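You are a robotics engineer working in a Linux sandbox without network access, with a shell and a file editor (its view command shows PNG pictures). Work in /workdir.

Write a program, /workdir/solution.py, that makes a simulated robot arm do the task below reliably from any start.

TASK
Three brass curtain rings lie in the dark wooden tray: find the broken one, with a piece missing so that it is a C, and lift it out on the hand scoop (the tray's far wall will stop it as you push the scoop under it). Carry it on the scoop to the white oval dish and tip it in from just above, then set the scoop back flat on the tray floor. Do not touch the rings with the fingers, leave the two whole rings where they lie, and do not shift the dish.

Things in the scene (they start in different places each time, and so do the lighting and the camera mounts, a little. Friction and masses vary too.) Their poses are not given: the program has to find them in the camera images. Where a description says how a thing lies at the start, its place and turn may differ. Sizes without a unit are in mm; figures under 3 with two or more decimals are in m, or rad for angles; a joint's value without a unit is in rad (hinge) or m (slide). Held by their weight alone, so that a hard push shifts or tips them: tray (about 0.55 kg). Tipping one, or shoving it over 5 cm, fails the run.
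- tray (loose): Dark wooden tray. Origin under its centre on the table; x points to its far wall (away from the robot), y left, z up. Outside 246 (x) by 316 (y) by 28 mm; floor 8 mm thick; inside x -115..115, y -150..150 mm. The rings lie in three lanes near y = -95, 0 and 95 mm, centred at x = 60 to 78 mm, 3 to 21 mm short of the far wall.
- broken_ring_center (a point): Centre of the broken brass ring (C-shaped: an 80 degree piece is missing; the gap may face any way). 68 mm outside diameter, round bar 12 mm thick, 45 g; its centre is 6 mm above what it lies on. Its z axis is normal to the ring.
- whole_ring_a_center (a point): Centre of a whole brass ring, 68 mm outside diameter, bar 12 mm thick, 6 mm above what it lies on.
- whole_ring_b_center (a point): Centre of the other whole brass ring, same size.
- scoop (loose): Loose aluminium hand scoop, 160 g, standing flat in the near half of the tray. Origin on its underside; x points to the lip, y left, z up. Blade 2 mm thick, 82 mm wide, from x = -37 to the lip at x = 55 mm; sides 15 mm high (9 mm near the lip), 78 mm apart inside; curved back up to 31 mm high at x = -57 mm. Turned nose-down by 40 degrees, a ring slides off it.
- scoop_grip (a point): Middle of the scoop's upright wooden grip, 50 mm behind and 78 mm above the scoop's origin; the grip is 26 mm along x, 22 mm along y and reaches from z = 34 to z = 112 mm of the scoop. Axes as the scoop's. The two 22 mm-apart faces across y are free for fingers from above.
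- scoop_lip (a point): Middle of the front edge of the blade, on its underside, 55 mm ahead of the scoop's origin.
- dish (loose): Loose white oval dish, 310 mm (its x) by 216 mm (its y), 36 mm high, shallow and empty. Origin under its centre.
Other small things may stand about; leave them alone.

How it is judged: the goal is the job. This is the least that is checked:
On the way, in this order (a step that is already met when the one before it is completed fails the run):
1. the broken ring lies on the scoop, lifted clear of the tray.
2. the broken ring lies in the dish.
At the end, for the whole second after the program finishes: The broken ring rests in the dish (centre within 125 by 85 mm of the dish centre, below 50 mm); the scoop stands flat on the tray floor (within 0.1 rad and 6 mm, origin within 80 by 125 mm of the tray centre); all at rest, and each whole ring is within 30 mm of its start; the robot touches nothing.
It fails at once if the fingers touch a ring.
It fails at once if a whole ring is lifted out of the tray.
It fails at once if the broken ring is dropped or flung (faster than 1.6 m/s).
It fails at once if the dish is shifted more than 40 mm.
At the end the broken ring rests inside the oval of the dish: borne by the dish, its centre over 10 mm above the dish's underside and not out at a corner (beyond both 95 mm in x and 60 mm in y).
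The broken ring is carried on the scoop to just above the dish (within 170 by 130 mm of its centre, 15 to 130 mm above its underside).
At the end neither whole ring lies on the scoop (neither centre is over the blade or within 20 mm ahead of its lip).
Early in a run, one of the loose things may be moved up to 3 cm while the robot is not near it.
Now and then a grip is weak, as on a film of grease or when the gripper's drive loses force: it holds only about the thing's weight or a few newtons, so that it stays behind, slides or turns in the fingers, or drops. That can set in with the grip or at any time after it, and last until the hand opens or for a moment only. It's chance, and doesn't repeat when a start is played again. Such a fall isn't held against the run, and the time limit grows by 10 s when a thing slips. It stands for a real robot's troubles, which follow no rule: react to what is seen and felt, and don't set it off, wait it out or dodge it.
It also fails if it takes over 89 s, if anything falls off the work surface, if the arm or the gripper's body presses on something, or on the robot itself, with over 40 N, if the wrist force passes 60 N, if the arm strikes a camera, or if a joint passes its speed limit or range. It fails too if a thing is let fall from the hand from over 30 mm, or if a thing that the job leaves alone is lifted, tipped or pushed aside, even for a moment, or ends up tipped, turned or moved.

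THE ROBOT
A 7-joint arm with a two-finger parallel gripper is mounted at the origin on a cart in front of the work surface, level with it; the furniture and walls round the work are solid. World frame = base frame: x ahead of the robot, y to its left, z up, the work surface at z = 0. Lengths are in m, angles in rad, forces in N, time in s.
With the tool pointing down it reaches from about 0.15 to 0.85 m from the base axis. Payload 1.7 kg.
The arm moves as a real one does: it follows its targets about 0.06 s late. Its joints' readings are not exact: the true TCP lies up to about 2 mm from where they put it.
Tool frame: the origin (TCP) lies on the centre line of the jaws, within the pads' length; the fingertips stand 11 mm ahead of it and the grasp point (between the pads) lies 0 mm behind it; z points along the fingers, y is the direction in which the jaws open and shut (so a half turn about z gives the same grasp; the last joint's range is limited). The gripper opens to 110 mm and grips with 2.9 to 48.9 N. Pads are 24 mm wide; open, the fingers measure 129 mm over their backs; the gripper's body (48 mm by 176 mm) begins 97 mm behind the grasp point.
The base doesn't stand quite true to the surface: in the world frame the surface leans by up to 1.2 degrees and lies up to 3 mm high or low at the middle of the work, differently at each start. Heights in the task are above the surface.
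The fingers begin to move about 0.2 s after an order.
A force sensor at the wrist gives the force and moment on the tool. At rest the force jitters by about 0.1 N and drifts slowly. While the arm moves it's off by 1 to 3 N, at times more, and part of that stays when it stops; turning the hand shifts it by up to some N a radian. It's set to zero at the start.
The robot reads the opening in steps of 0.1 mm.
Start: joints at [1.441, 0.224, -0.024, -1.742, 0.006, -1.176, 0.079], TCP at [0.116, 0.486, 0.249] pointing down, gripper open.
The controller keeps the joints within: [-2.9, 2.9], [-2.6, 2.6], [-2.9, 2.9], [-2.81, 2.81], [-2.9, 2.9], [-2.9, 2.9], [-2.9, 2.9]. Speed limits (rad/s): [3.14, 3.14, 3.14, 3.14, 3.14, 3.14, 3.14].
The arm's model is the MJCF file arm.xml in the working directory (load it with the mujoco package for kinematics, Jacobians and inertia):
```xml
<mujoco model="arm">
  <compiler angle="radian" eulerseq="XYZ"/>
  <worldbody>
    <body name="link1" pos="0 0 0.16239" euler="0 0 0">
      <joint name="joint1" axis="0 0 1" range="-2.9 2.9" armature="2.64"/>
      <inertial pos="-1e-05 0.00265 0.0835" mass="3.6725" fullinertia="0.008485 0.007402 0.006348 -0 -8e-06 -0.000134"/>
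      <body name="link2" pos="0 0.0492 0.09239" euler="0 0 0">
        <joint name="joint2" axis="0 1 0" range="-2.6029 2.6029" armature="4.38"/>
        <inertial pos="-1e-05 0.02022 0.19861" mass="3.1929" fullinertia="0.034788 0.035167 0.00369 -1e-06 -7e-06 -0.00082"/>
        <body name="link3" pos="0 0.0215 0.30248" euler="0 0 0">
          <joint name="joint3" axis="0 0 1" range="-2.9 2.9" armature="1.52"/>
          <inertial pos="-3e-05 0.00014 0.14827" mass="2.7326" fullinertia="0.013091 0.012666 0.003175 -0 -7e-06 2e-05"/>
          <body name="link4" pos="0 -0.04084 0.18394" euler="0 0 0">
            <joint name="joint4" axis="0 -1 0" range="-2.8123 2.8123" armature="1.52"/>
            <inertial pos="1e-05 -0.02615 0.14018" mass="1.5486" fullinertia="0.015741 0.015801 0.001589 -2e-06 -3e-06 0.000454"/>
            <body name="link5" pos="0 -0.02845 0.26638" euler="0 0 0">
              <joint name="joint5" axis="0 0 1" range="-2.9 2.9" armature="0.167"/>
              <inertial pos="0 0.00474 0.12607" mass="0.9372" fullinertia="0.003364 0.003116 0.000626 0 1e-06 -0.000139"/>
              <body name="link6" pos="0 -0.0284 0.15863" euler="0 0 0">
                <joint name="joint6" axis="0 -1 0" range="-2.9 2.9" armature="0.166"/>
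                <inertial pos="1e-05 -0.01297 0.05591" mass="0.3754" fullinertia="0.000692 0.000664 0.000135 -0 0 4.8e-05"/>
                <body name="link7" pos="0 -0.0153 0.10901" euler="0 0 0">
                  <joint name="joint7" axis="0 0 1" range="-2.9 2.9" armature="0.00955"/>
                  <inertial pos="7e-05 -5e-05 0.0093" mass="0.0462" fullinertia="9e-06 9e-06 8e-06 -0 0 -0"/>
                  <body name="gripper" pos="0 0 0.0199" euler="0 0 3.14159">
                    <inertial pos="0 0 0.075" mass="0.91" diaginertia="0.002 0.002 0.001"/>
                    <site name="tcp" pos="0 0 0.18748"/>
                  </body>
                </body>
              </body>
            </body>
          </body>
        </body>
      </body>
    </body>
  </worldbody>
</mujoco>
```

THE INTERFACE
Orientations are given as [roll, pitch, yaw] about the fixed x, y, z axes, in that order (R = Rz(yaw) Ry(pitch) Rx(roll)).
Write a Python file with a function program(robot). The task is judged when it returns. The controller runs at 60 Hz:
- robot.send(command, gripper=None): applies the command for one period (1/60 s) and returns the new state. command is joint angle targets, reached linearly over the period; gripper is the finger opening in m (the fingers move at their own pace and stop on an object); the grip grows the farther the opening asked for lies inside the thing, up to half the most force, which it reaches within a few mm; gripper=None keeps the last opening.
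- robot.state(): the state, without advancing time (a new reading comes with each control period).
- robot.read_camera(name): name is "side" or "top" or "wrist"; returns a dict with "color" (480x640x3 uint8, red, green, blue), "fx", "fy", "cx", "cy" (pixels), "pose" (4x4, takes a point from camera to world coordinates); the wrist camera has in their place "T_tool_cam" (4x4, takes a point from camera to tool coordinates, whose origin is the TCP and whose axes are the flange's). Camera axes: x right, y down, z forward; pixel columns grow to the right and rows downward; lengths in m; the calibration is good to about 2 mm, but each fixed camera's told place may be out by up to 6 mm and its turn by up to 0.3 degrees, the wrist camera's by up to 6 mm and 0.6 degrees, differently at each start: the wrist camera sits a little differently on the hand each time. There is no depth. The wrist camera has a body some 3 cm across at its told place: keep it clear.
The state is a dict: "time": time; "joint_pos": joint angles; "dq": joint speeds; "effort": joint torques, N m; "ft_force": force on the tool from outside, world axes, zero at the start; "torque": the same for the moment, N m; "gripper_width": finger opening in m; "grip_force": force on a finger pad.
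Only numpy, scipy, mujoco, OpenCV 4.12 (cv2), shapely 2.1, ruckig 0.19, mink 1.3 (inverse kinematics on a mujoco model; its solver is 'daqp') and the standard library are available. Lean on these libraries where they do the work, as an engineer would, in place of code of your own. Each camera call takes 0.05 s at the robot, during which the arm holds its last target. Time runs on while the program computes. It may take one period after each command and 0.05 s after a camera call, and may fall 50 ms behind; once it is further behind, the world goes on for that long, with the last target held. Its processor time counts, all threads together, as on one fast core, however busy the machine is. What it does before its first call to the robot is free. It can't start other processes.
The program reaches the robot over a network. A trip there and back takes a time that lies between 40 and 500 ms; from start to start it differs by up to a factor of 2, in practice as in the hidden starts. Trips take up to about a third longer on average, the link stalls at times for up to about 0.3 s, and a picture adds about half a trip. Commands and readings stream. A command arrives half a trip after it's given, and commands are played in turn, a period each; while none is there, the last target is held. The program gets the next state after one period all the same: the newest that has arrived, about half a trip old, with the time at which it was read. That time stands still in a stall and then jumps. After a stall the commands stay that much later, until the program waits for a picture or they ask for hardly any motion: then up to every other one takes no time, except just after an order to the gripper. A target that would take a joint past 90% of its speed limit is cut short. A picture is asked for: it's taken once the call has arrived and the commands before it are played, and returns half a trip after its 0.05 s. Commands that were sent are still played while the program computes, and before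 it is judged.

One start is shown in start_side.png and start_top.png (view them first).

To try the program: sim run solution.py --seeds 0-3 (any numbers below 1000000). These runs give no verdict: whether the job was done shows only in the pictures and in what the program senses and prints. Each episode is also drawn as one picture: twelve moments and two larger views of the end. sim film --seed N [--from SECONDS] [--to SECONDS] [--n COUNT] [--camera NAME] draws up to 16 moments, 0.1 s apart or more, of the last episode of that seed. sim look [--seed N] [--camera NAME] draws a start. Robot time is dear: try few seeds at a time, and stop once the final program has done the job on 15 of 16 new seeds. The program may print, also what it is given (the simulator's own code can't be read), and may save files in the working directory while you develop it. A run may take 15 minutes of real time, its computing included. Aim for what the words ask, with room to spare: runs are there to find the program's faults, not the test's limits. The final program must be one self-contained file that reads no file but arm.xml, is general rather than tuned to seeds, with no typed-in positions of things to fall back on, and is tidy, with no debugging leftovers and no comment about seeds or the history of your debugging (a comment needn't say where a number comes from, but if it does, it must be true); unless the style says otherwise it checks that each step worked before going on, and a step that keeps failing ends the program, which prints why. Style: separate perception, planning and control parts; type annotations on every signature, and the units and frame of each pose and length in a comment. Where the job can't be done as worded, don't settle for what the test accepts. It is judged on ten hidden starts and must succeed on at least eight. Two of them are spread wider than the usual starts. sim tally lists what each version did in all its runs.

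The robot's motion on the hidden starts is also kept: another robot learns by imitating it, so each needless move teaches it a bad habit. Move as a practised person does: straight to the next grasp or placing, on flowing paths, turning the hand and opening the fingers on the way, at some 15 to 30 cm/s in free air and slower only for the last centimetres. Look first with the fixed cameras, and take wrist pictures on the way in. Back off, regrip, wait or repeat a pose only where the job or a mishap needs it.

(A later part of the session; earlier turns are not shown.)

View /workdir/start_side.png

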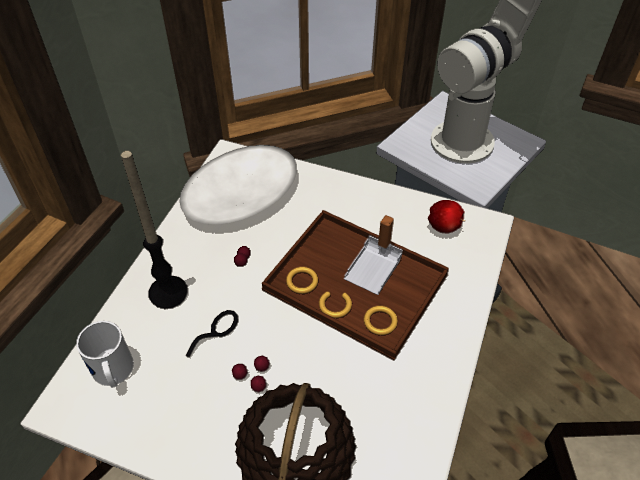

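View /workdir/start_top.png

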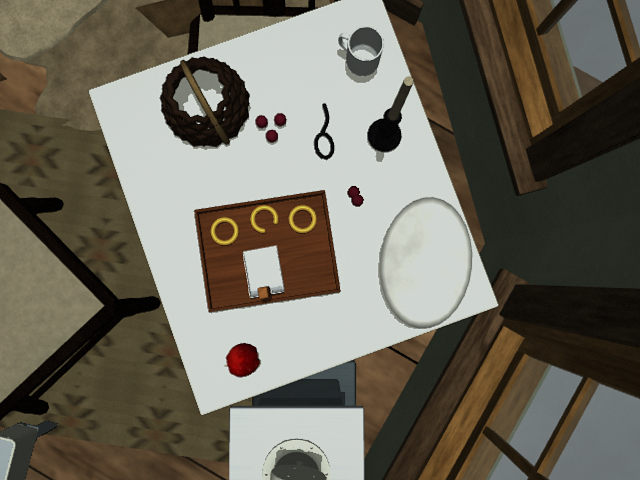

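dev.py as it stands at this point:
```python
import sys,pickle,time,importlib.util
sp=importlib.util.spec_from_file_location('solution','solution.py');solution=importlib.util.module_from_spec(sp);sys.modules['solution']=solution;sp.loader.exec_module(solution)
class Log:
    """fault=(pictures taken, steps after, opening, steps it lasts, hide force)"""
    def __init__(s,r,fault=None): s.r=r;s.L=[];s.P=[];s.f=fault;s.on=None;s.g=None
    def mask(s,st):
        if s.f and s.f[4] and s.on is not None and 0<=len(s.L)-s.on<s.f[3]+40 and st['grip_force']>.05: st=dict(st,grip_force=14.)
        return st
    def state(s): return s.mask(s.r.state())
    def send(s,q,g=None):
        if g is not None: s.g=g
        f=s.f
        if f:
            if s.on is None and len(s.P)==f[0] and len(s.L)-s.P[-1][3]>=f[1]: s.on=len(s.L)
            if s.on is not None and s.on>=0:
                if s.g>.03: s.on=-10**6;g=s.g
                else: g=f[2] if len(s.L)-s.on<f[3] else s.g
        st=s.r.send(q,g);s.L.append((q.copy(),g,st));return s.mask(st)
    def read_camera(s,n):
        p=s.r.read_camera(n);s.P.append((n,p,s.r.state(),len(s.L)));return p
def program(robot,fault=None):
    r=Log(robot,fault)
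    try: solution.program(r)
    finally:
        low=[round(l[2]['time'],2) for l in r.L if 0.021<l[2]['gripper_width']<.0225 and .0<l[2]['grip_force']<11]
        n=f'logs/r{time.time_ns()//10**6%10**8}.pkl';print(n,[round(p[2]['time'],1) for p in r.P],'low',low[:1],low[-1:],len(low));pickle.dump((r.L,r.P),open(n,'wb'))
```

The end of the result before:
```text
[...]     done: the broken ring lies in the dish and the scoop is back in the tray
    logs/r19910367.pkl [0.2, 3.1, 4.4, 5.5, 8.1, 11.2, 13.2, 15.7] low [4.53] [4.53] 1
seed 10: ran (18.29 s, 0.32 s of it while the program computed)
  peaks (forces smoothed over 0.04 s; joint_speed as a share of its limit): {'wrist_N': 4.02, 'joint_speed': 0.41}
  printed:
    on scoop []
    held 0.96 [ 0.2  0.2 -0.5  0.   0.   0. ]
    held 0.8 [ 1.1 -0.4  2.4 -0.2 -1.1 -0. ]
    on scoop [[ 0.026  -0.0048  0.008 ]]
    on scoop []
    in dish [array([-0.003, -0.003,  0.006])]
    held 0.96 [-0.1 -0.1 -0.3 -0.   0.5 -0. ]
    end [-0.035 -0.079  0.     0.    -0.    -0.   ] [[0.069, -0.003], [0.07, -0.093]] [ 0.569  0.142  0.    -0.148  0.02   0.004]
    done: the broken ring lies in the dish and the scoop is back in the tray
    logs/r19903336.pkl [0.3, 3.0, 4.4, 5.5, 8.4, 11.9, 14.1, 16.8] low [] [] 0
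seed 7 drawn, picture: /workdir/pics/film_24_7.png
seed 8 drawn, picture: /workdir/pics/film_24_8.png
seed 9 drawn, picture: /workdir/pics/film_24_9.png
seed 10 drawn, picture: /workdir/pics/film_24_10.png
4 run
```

```bash
cd /workdir; cat > js.py <<'E'
import sys,pickle,numpy as np
np.set_printoptions(precision=2,suppress=True,linewidth=200)
L,P=pickle.load(open(sys.argv[1],'rb'));q=np.array([l[0] for l in L]);v=np.diff(q,axis=0)*60
for i in range(0,len(v),15): print(round(L[i][2]['time'],1),q[i],v[i])
E
python js.py logs/r19910367.pkl
mk(){ cat > f_$1.py <<E
import sys; sys.path.insert(0,'.')
import dev
def program(robot): dev.program(robot,$2)
E
}
mk a "(5,45,0.0225,10**4,0)"; mk b "(5,110,0.0225,10**4,0)"; mk c "(6,45,0.0225,10**4,0)"; mk d "(5,25,0.02195,10**4,1)"
(sim run f_a.py --seeds 11; sim run f_b.py --seeds 12; sim run f_c.py --seeds 13; sim run f_d.py --seeds 14) 2>&1
```

```text
0.3 [ 1.44  0.22 -0.02 -1.74  0.01 -1.18  0.08] [-0. -0. -0. -0.  0.  0.  0.]
0.6 [ 1.43  0.2  -0.04 -1.77  0.01 -1.16  0.09] [-0.1  -0.21 -0.2  -0.34  0.03  0.19  0.14]
0.8 [ 1.39  0.14 -0.11 -1.88  0.01 -1.1   0.14] [-0.18 -0.26 -0.3  -0.41 -0.01  0.24  0.19]
1.1 [ 1.34  0.08 -0.19 -1.97  0.01 -1.04  0.18] [-0.23 -0.2  -0.32 -0.32 -0.04  0.22  0.15]
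1.3 [ 1.28  0.04 -0.27 -2.04 -0.01 -0.99  0.21] [-0.28 -0.11 -0.33 -0.22 -0.05  0.21  0.09]
1.6 [ 1.21  0.02 -0.35 -2.08 -0.02 -0.93  0.23] [-0.33 -0.   -0.35 -0.12 -0.02  0.21  0.01]
1.8 [ 1.12  0.04 -0.44 -2.1  -0.01 -0.88  0.22] [-0.38  0.12 -0.34 -0.01  0.06  0.22 -0.08]
2.1 [ 1.02  0.08 -0.52 -2.09  0.02 -0.83  0.19] [-0.46  0.26 -0.29  0.09  0.19  0.22 -0.18]
2.3 [ 0.89  0.16 -0.58 -2.06  0.08 -0.77  0.14] [-0.54  0.34 -0.17  0.18  0.29  0.18 -0.2 ]
2.6 [ 0.79  0.22 -0.61 -2.02  0.13 -0.74  0.1 ] [-0.15  0.09 -0.02  0.06  0.08  0.04 -0.04]
3.2 [ 0.78  0.23 -0.61 -2.02  0.14 -0.74  0.1 ] [-0.03  0.04  0.02 -0.02  0.03  0.05 -0.04]
3.5 [ 0.74  0.28 -0.58 -2.04  0.18 -0.68  0.05] [-0.29  0.34  0.21 -0.13  0.29  0.4  -0.3 ]
3.8 [ 0.66  0.36 -0.52 -2.07  0.25 -0.58 -0.02] [-0.32  0.33  0.28 -0.09  0.28  0.4  -0.28]
4.0 [ 0.62  0.41 -0.47 -2.08  0.29 -0.52 -0.06] [-0.02  0.02  0.02 -0.    0.02  0.03 -0.02]
4.7 [ 0.62  0.41 -0.47 -2.08  0.29 -0.52 -0.06] [ 0.07 -0.03 -0.04  0.1  -0.07 -0.17  0.07]
4.9 [ 0.64  0.43 -0.46 -1.99  0.27 -0.64 -0.03] [ 0.03  0.18  0.14  0.49 -0.07 -0.59  0.09]
5.2 [ 0.64  0.46 -0.44 -1.92  0.26 -0.73 -0.02] [ 0.    0.01  0.01  0.03 -0.   -0.03  0.  ]
5.7 [ 0.64  0.47 -0.44 -1.93  0.26 -0.7  -0.02] [-0.06  0.09  0.06 -0.1   0.09  0.3  -0.08]
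6.0 [ 0.61  0.5  -0.42 -1.9   0.27 -0.7  -0.04] [-0.1   0.12  0.05  0.2   0.01 -0.08 -0.03]
6.2 [ 0.59  0.52 -0.41 -1.86  0.27 -0.72 -0.04] [-0.07  0.09  0.04  0.15  0.01 -0.06 -0.02]
6.5 [ 0.57  0.54 -0.4  -1.82  0.28 -0.73 -0.04] [-0.07  0.09  0.04  0.15  0.   -0.06 -0.01]
6.7 [ 0.56  0.56 -0.39 -1.78  0.28 -0.75 -0.05] [-0.07  0.09  0.03  0.15  0.   -0.06 -0.01]
7.0 [ 0.54  0.58 -0.39 -1.75  0.28 -0.76 -0.05] [-0.01  0.02  0.01  0.03 -0.   -0.01 -0.  ]
7.2 [ 0.55  0.57 -0.39 -1.77  0.28 -0.74 -0.05] [ 0.18 -0.23 -0.1  -0.37  0.03  0.5  -0.  ]
7.5 [ 0.63  0.49 -0.43 -1.92  0.29 -0.52 -0.05] [ 0.32 -0.31 -0.16 -0.6   0.04  0.88  0.03]
7.7 [ 0.66  0.45 -0.45 -1.98  0.29 -0.43 -0.04] [ 0. -0. -0. -0.  0.  0.  0.]
8.3 [ 0.68  0.44 -0.47 -1.97  0.28 -0.45 -0.03] [ 0.23 -0.25 -0.29  0.05 -0.18 -0.32  0.22]
8.5 [ 0.77  0.35 -0.59 -2.01  0.22 -0.52  0.08] [ 0.41 -0.35 -0.59 -0.32 -0.26 -0.1   0.51]
8.8 [ 0.87  0.27 -0.74 -2.1   0.15 -0.53  0.2 ] [ 0.39 -0.27 -0.61 -0.35 -0.29  0.01  0.52]
9.0 [ 0.97  0.21 -0.9  -2.18  0.08 -0.52  0.33] [ 0.36 -0.22 -0.65 -0.3  -0.29  0.01  0.47]
9.3 [ 1.03  0.16 -1.05 -2.24  0.01 -0.53  0.42] [ 0.03 -0.17 -0.5  -0.17 -0.15 -0.06  0.15]
9.5 [ 0.88  0.14 -1.08 -2.26  0.04 -0.55  0.34] [-1.42  0.27  0.32  0.13  0.91 -0.15 -1.39]
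9.8 [ 0.37  0.28 -0.87 -2.16  0.32 -0.68 -0.12] [-1.3   0.79  0.4   0.67  0.78 -0.95 -1.3 ]
10.0 [ 0.15  0.42 -0.77 -1.99  0.37 -0.93 -0.23] [-0.58  0.52  0.28  0.78 -0.   -1.11 -0.11]
10.3 [ 0.02  0.55 -0.71 -1.79  0.36 -1.2  -0.25] [-0.49  0.54  0.27  0.79 -0.06 -1.04 -0.02]
10.5 [-0.09  0.69 -0.64 -1.59  0.34 -1.45 -0.24] [-0.42  0.55  0.26  0.8  -0.08 -0.97  0.03]
10.8 [-0.16  0.78 -0.6  -1.46  0.33 -1.61 -0.24] [-0.05  0.07  0.03  0.1  -0.01 -0.12  0.01]
11.4 [-0.16  0.77 -0.6  -1.47  0.32 -1.61 -0.24] [ 0.13 -0.23 -0.1  -0.2   0.    0.19 -0.  ]
11.6 [-0.04  0.61 -0.66 -1.6   0.32 -1.47 -0.23] [ 0.94 -0.96 -0.35 -0.83 -0.12  0.92  0.14]
11.9 [ 0.24  0.39 -0.72 -1.8   0.26 -1.23 -0.17] [ 1.1  -0.7  -0.07 -0.65 -0.28  0.92  0.25]
12.1 [ 0.46  0.27 -0.71 -1.92  0.2  -1.02 -0.13] [ 0.63 -0.28  0.19 -0.38 -0.15  0.77  0.01]
12.3 [ 0.57  0.24 -0.64 -2.    0.2  -0.84 -0.16] [ 0.24  0.06  0.3  -0.19  0.11  0.69 -0.19]
12.6 [ 0.6   0.29 -0.57 -2.02  0.24 -0.7  -0.19] [0.05 0.22 0.18 0.02 0.14 0.25 0.03]
12.8 [ 0.6   0.31 -0.56 -2.01  0.25 -0.68 -0.18] [0. 0. 0. 0. 0. 0. 0.]
13.4 [ 0.59  0.33 -0.54 -2.03  0.27 -0.65 -0.2 ] [-0.2   0.21  0.17 -0.14  0.22  0.32 -0.22]
13.7 [ 0.53  0.38 -0.49 -2.06  0.33 -0.57 -0.26] [-0.14  0.14  0.13 -0.08  0.14  0.21 -0.14]
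13.9 [ 0.51  0.4  -0.47 -2.07  0.35 -0.54 -0.28] [-0.06  0.06  0.06 -0.03  0.06  0.1  -0.06]
14.2 [ 0.51  0.41 -0.47 -2.08  0.36 -0.53 -0.28] [0. 0. 0. 0. 0. 0. 0.]
14.4 [ 0.51  0.41 -0.47 -2.08  0.36 -0.53 -0.28] [0. 0. 0. 0. 0. 0. 0.]
14.7 [ 0.51  0.4  -0.47 -2.07  0.35 -0.54 -0.28] [ 0.11 -0.11 -0.1   0.03 -0.1  -0.13  0.1 ]
14.9 [ 0.58  0.33 -0.54 -2.05  0.28 -0.63 -0.21] [ 0.39 -0.42 -0.33  0.13 -0.39 -0.51  0.39]
15.2 [ 0.65  0.25 -0.59 -2.03  0.21 -0.72 -0.14] [ 0.1  -0.12 -0.07  0.05 -0.11 -0.15  0.11]
seed 11: ran (12.58 s, 0.33 s of it while the program computed)
  peaks (forces smoothed over 0.04 s; joint_speed as a share of its limit): {'wrist_N': 3.24, 'joint_speed': 0.54}
  printed:
    on scoop []
    held 0.98 [ 0.   0.3 -0.7  0.3  0.  -0. ]
    held 0.8 [ 0.8 -0.5  1.5 -0.3 -1.2 -0. ]
    on scoop [[0.0261 0.0054 0.008 ]]
    mishap: the grip gave way
    stopped: the scoop is not in sight, or doesn't stand upright
    logs/r19954324.pkl [0.2, 2.8, 4.1, 5.5, 8.1, 11.2] low [4.26] [9.24] 2
seed 11 drawn, picture: /workdir/pics/film_25_11.png
1 run
seed 12: ran (15.76 s, 0.38 s of it while the program computed)
  peaks (forces smoothed over 0.04 s; joint_speed as a share of its limit): {'wrist_N': 3.03, 'joint_speed': 0.74}
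  printed:
    on scoop []
    held 0.96 [-0.1 -0.  -0.3  0.   0.1 -0. ]
    held 0.84 [ 1.4 -0.2  1.7 -0.2 -0.9  0. ]
    on scoop [[0.0243 0.0046 0.008 ]]
    mishap: the grip gave way
    held 0.0 [-0.  0. -0.  0.  0. -0.]
    slip 0.16 [-7.4  0.1  8.  -0.9 52.  -0.7]
    stopped: the scoop is not in sight, or doesn't stand upright
    logs/r19985297.pkl [0.2, 2.8, 4.1, 5.5, 8.1, 12.5, 14.3] low [4.25] [10.77] 30
seed 12 drawn, picture: /workdir/pics/film_26_12.png
1 run
seed 13: ran (15.57 s, 0.32 s of it while the program computed)
  peaks (forces smoothed over 0.04 s; joint_speed as a share of its limit): {'wrist_N': 3.69, 'joint_speed': 0.36}
  printed:
    on scoop []
    held 0.98 [-0.1  0.1 -0.7  0.1 -0.1 -0. ]
    held 0.81 [ 0.8 -0.2  1.1 -0.1 -0.9 -0. ]
    on scoop [[ 0.0255 -0.0027  0.008 ]]
    on scoop []
    in dish [array([0.002, 0.   , 0.006])]
    mishap: the grip gave way
    stopped: the scoop is not in sight, or doesn't stand upright
    logs/r20014574.pkl [0.2, 2.7, 4.0, 5.6, 8.4, 11.2, 14.1] low [4.12] [12.36] 3
seed 13 drawn, picture: /workdir/pics/film_27_13.png
1 run
seed 14: ran (32.07 s, 0.68 s of it while the program computed)
  peaks (forces smoothed over 0.04 s; joint_speed as a share of its limit): {'wrist_N': 46.73, 'joint_speed': 0.43}
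  printed:
    on scoop []
    held 0.98 [-0.1 -1.  -0.7 -0.5 -0.4  0. ]
    held 0.81 [ 0.5  0.9  0.9  0.5 -1.  -0. ]
    on scoop [[ 0.0262 -0.0048  0.008 ]]
    on scoop []
    in dish []
    on scoop []
    in dish []
    mishap: the ring is not seen in the dish
    held 0.33 [ -8.5   5.5 -14.9   1.8   4.3   0.2]
    slip 0.94 [  1.8   0.1 -27.2  -0.1  14.7  -0. ]
    on scoop []
    lip 0.006252580624511124 -0.00044961298192536405 0.05939874108858341 -0.00015124065249317843
    mishap: the hand met something
    held 0.55 [-10.3   0.4 -24.5   0.5   6.5  -0.1]
    slip 1.0 [ 13.   -0.3 -25.7   0.7  -5.1  -0.2]
    on scoop []
    lip 0.026505904319711414 0.0018096349297836616 0.017340406385439527 0.014067314158332537
    held 0.2 [ -8.1   9.6 -13.    3.9   3.1   0.2]
    slip 0.9 [  5.1   0.  -28.6  -0.   29.3   0. ]
    on scoop []
    lip -0.01977935001387618 0.03967395853032011 0.0032009632496349284 -0.0005086027504234094
    on scoop []
    held 0.57 [ 0.2  0.  -1.4  0.   0.5 -0. ]
    slip 0.59 [10.  -0.   6.5  0.   6.6  0. ]
    mishap: the scoop slipped in the fingers
    held 0.57 [ 0.2  0.1 -0.9  0.   0.5 -0. ]
    slip 0.61 [13.1 -0.   8.8  0.1  8.5  0. ]
    on scoop []
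    lip -0.07203084799278486 -0.04741759108775294 0.014330106981488483 0.0025475794609177097
    held 0.98 [ 0.1  0.  -0.5 -0.  -0.2  0. ]
    on scoop []
    lip 0.02337911357454618 -0.0002049590031926418 0.07385489879494389 -0.0003016526435295814
    mishap: the hand met something
    held 0.98 [ 0.7 -0.9  0.7 -0.1 -0.8 -0.1]
    on scoop []
    lip 0.030450015956014674 -0.0027015835624994273 0.01193009007009841 -0.004218112424118563
    mishap: the hand met something
    held 0.98 [ 1.  -1.1  1.5 -0.2 -1.2 -0.1]
    on scoop []
    lip 0.03129556896637897 -0.003867961422749232 0.011997251374279778 -0.0047719032165685705
    mishap: the hand met something
    held 0.98 [ 1.2 -1.2  1.6 -0.3 -1.2 -0.1]
    on scoop []
    lip 0.031884543520800966 -0.003305632632043293 0.011660679509393593 -0.004278842130737644
    mishap: the hand met something
    stopped: too many mishaps
    logs/r20065475.pkl [0.2, 3.3, 4.6, 6.0, 8.6, 12.1, 13.2, 15.5, 17.8, 19.1, 21.6, 24.4, 24.7, 26.2, 27.7, 28.8, 29.9] low [4.69] [22.57] 576
seed 14 drawn, picture: /workdir/pics/film_28_14.png
1 run
```

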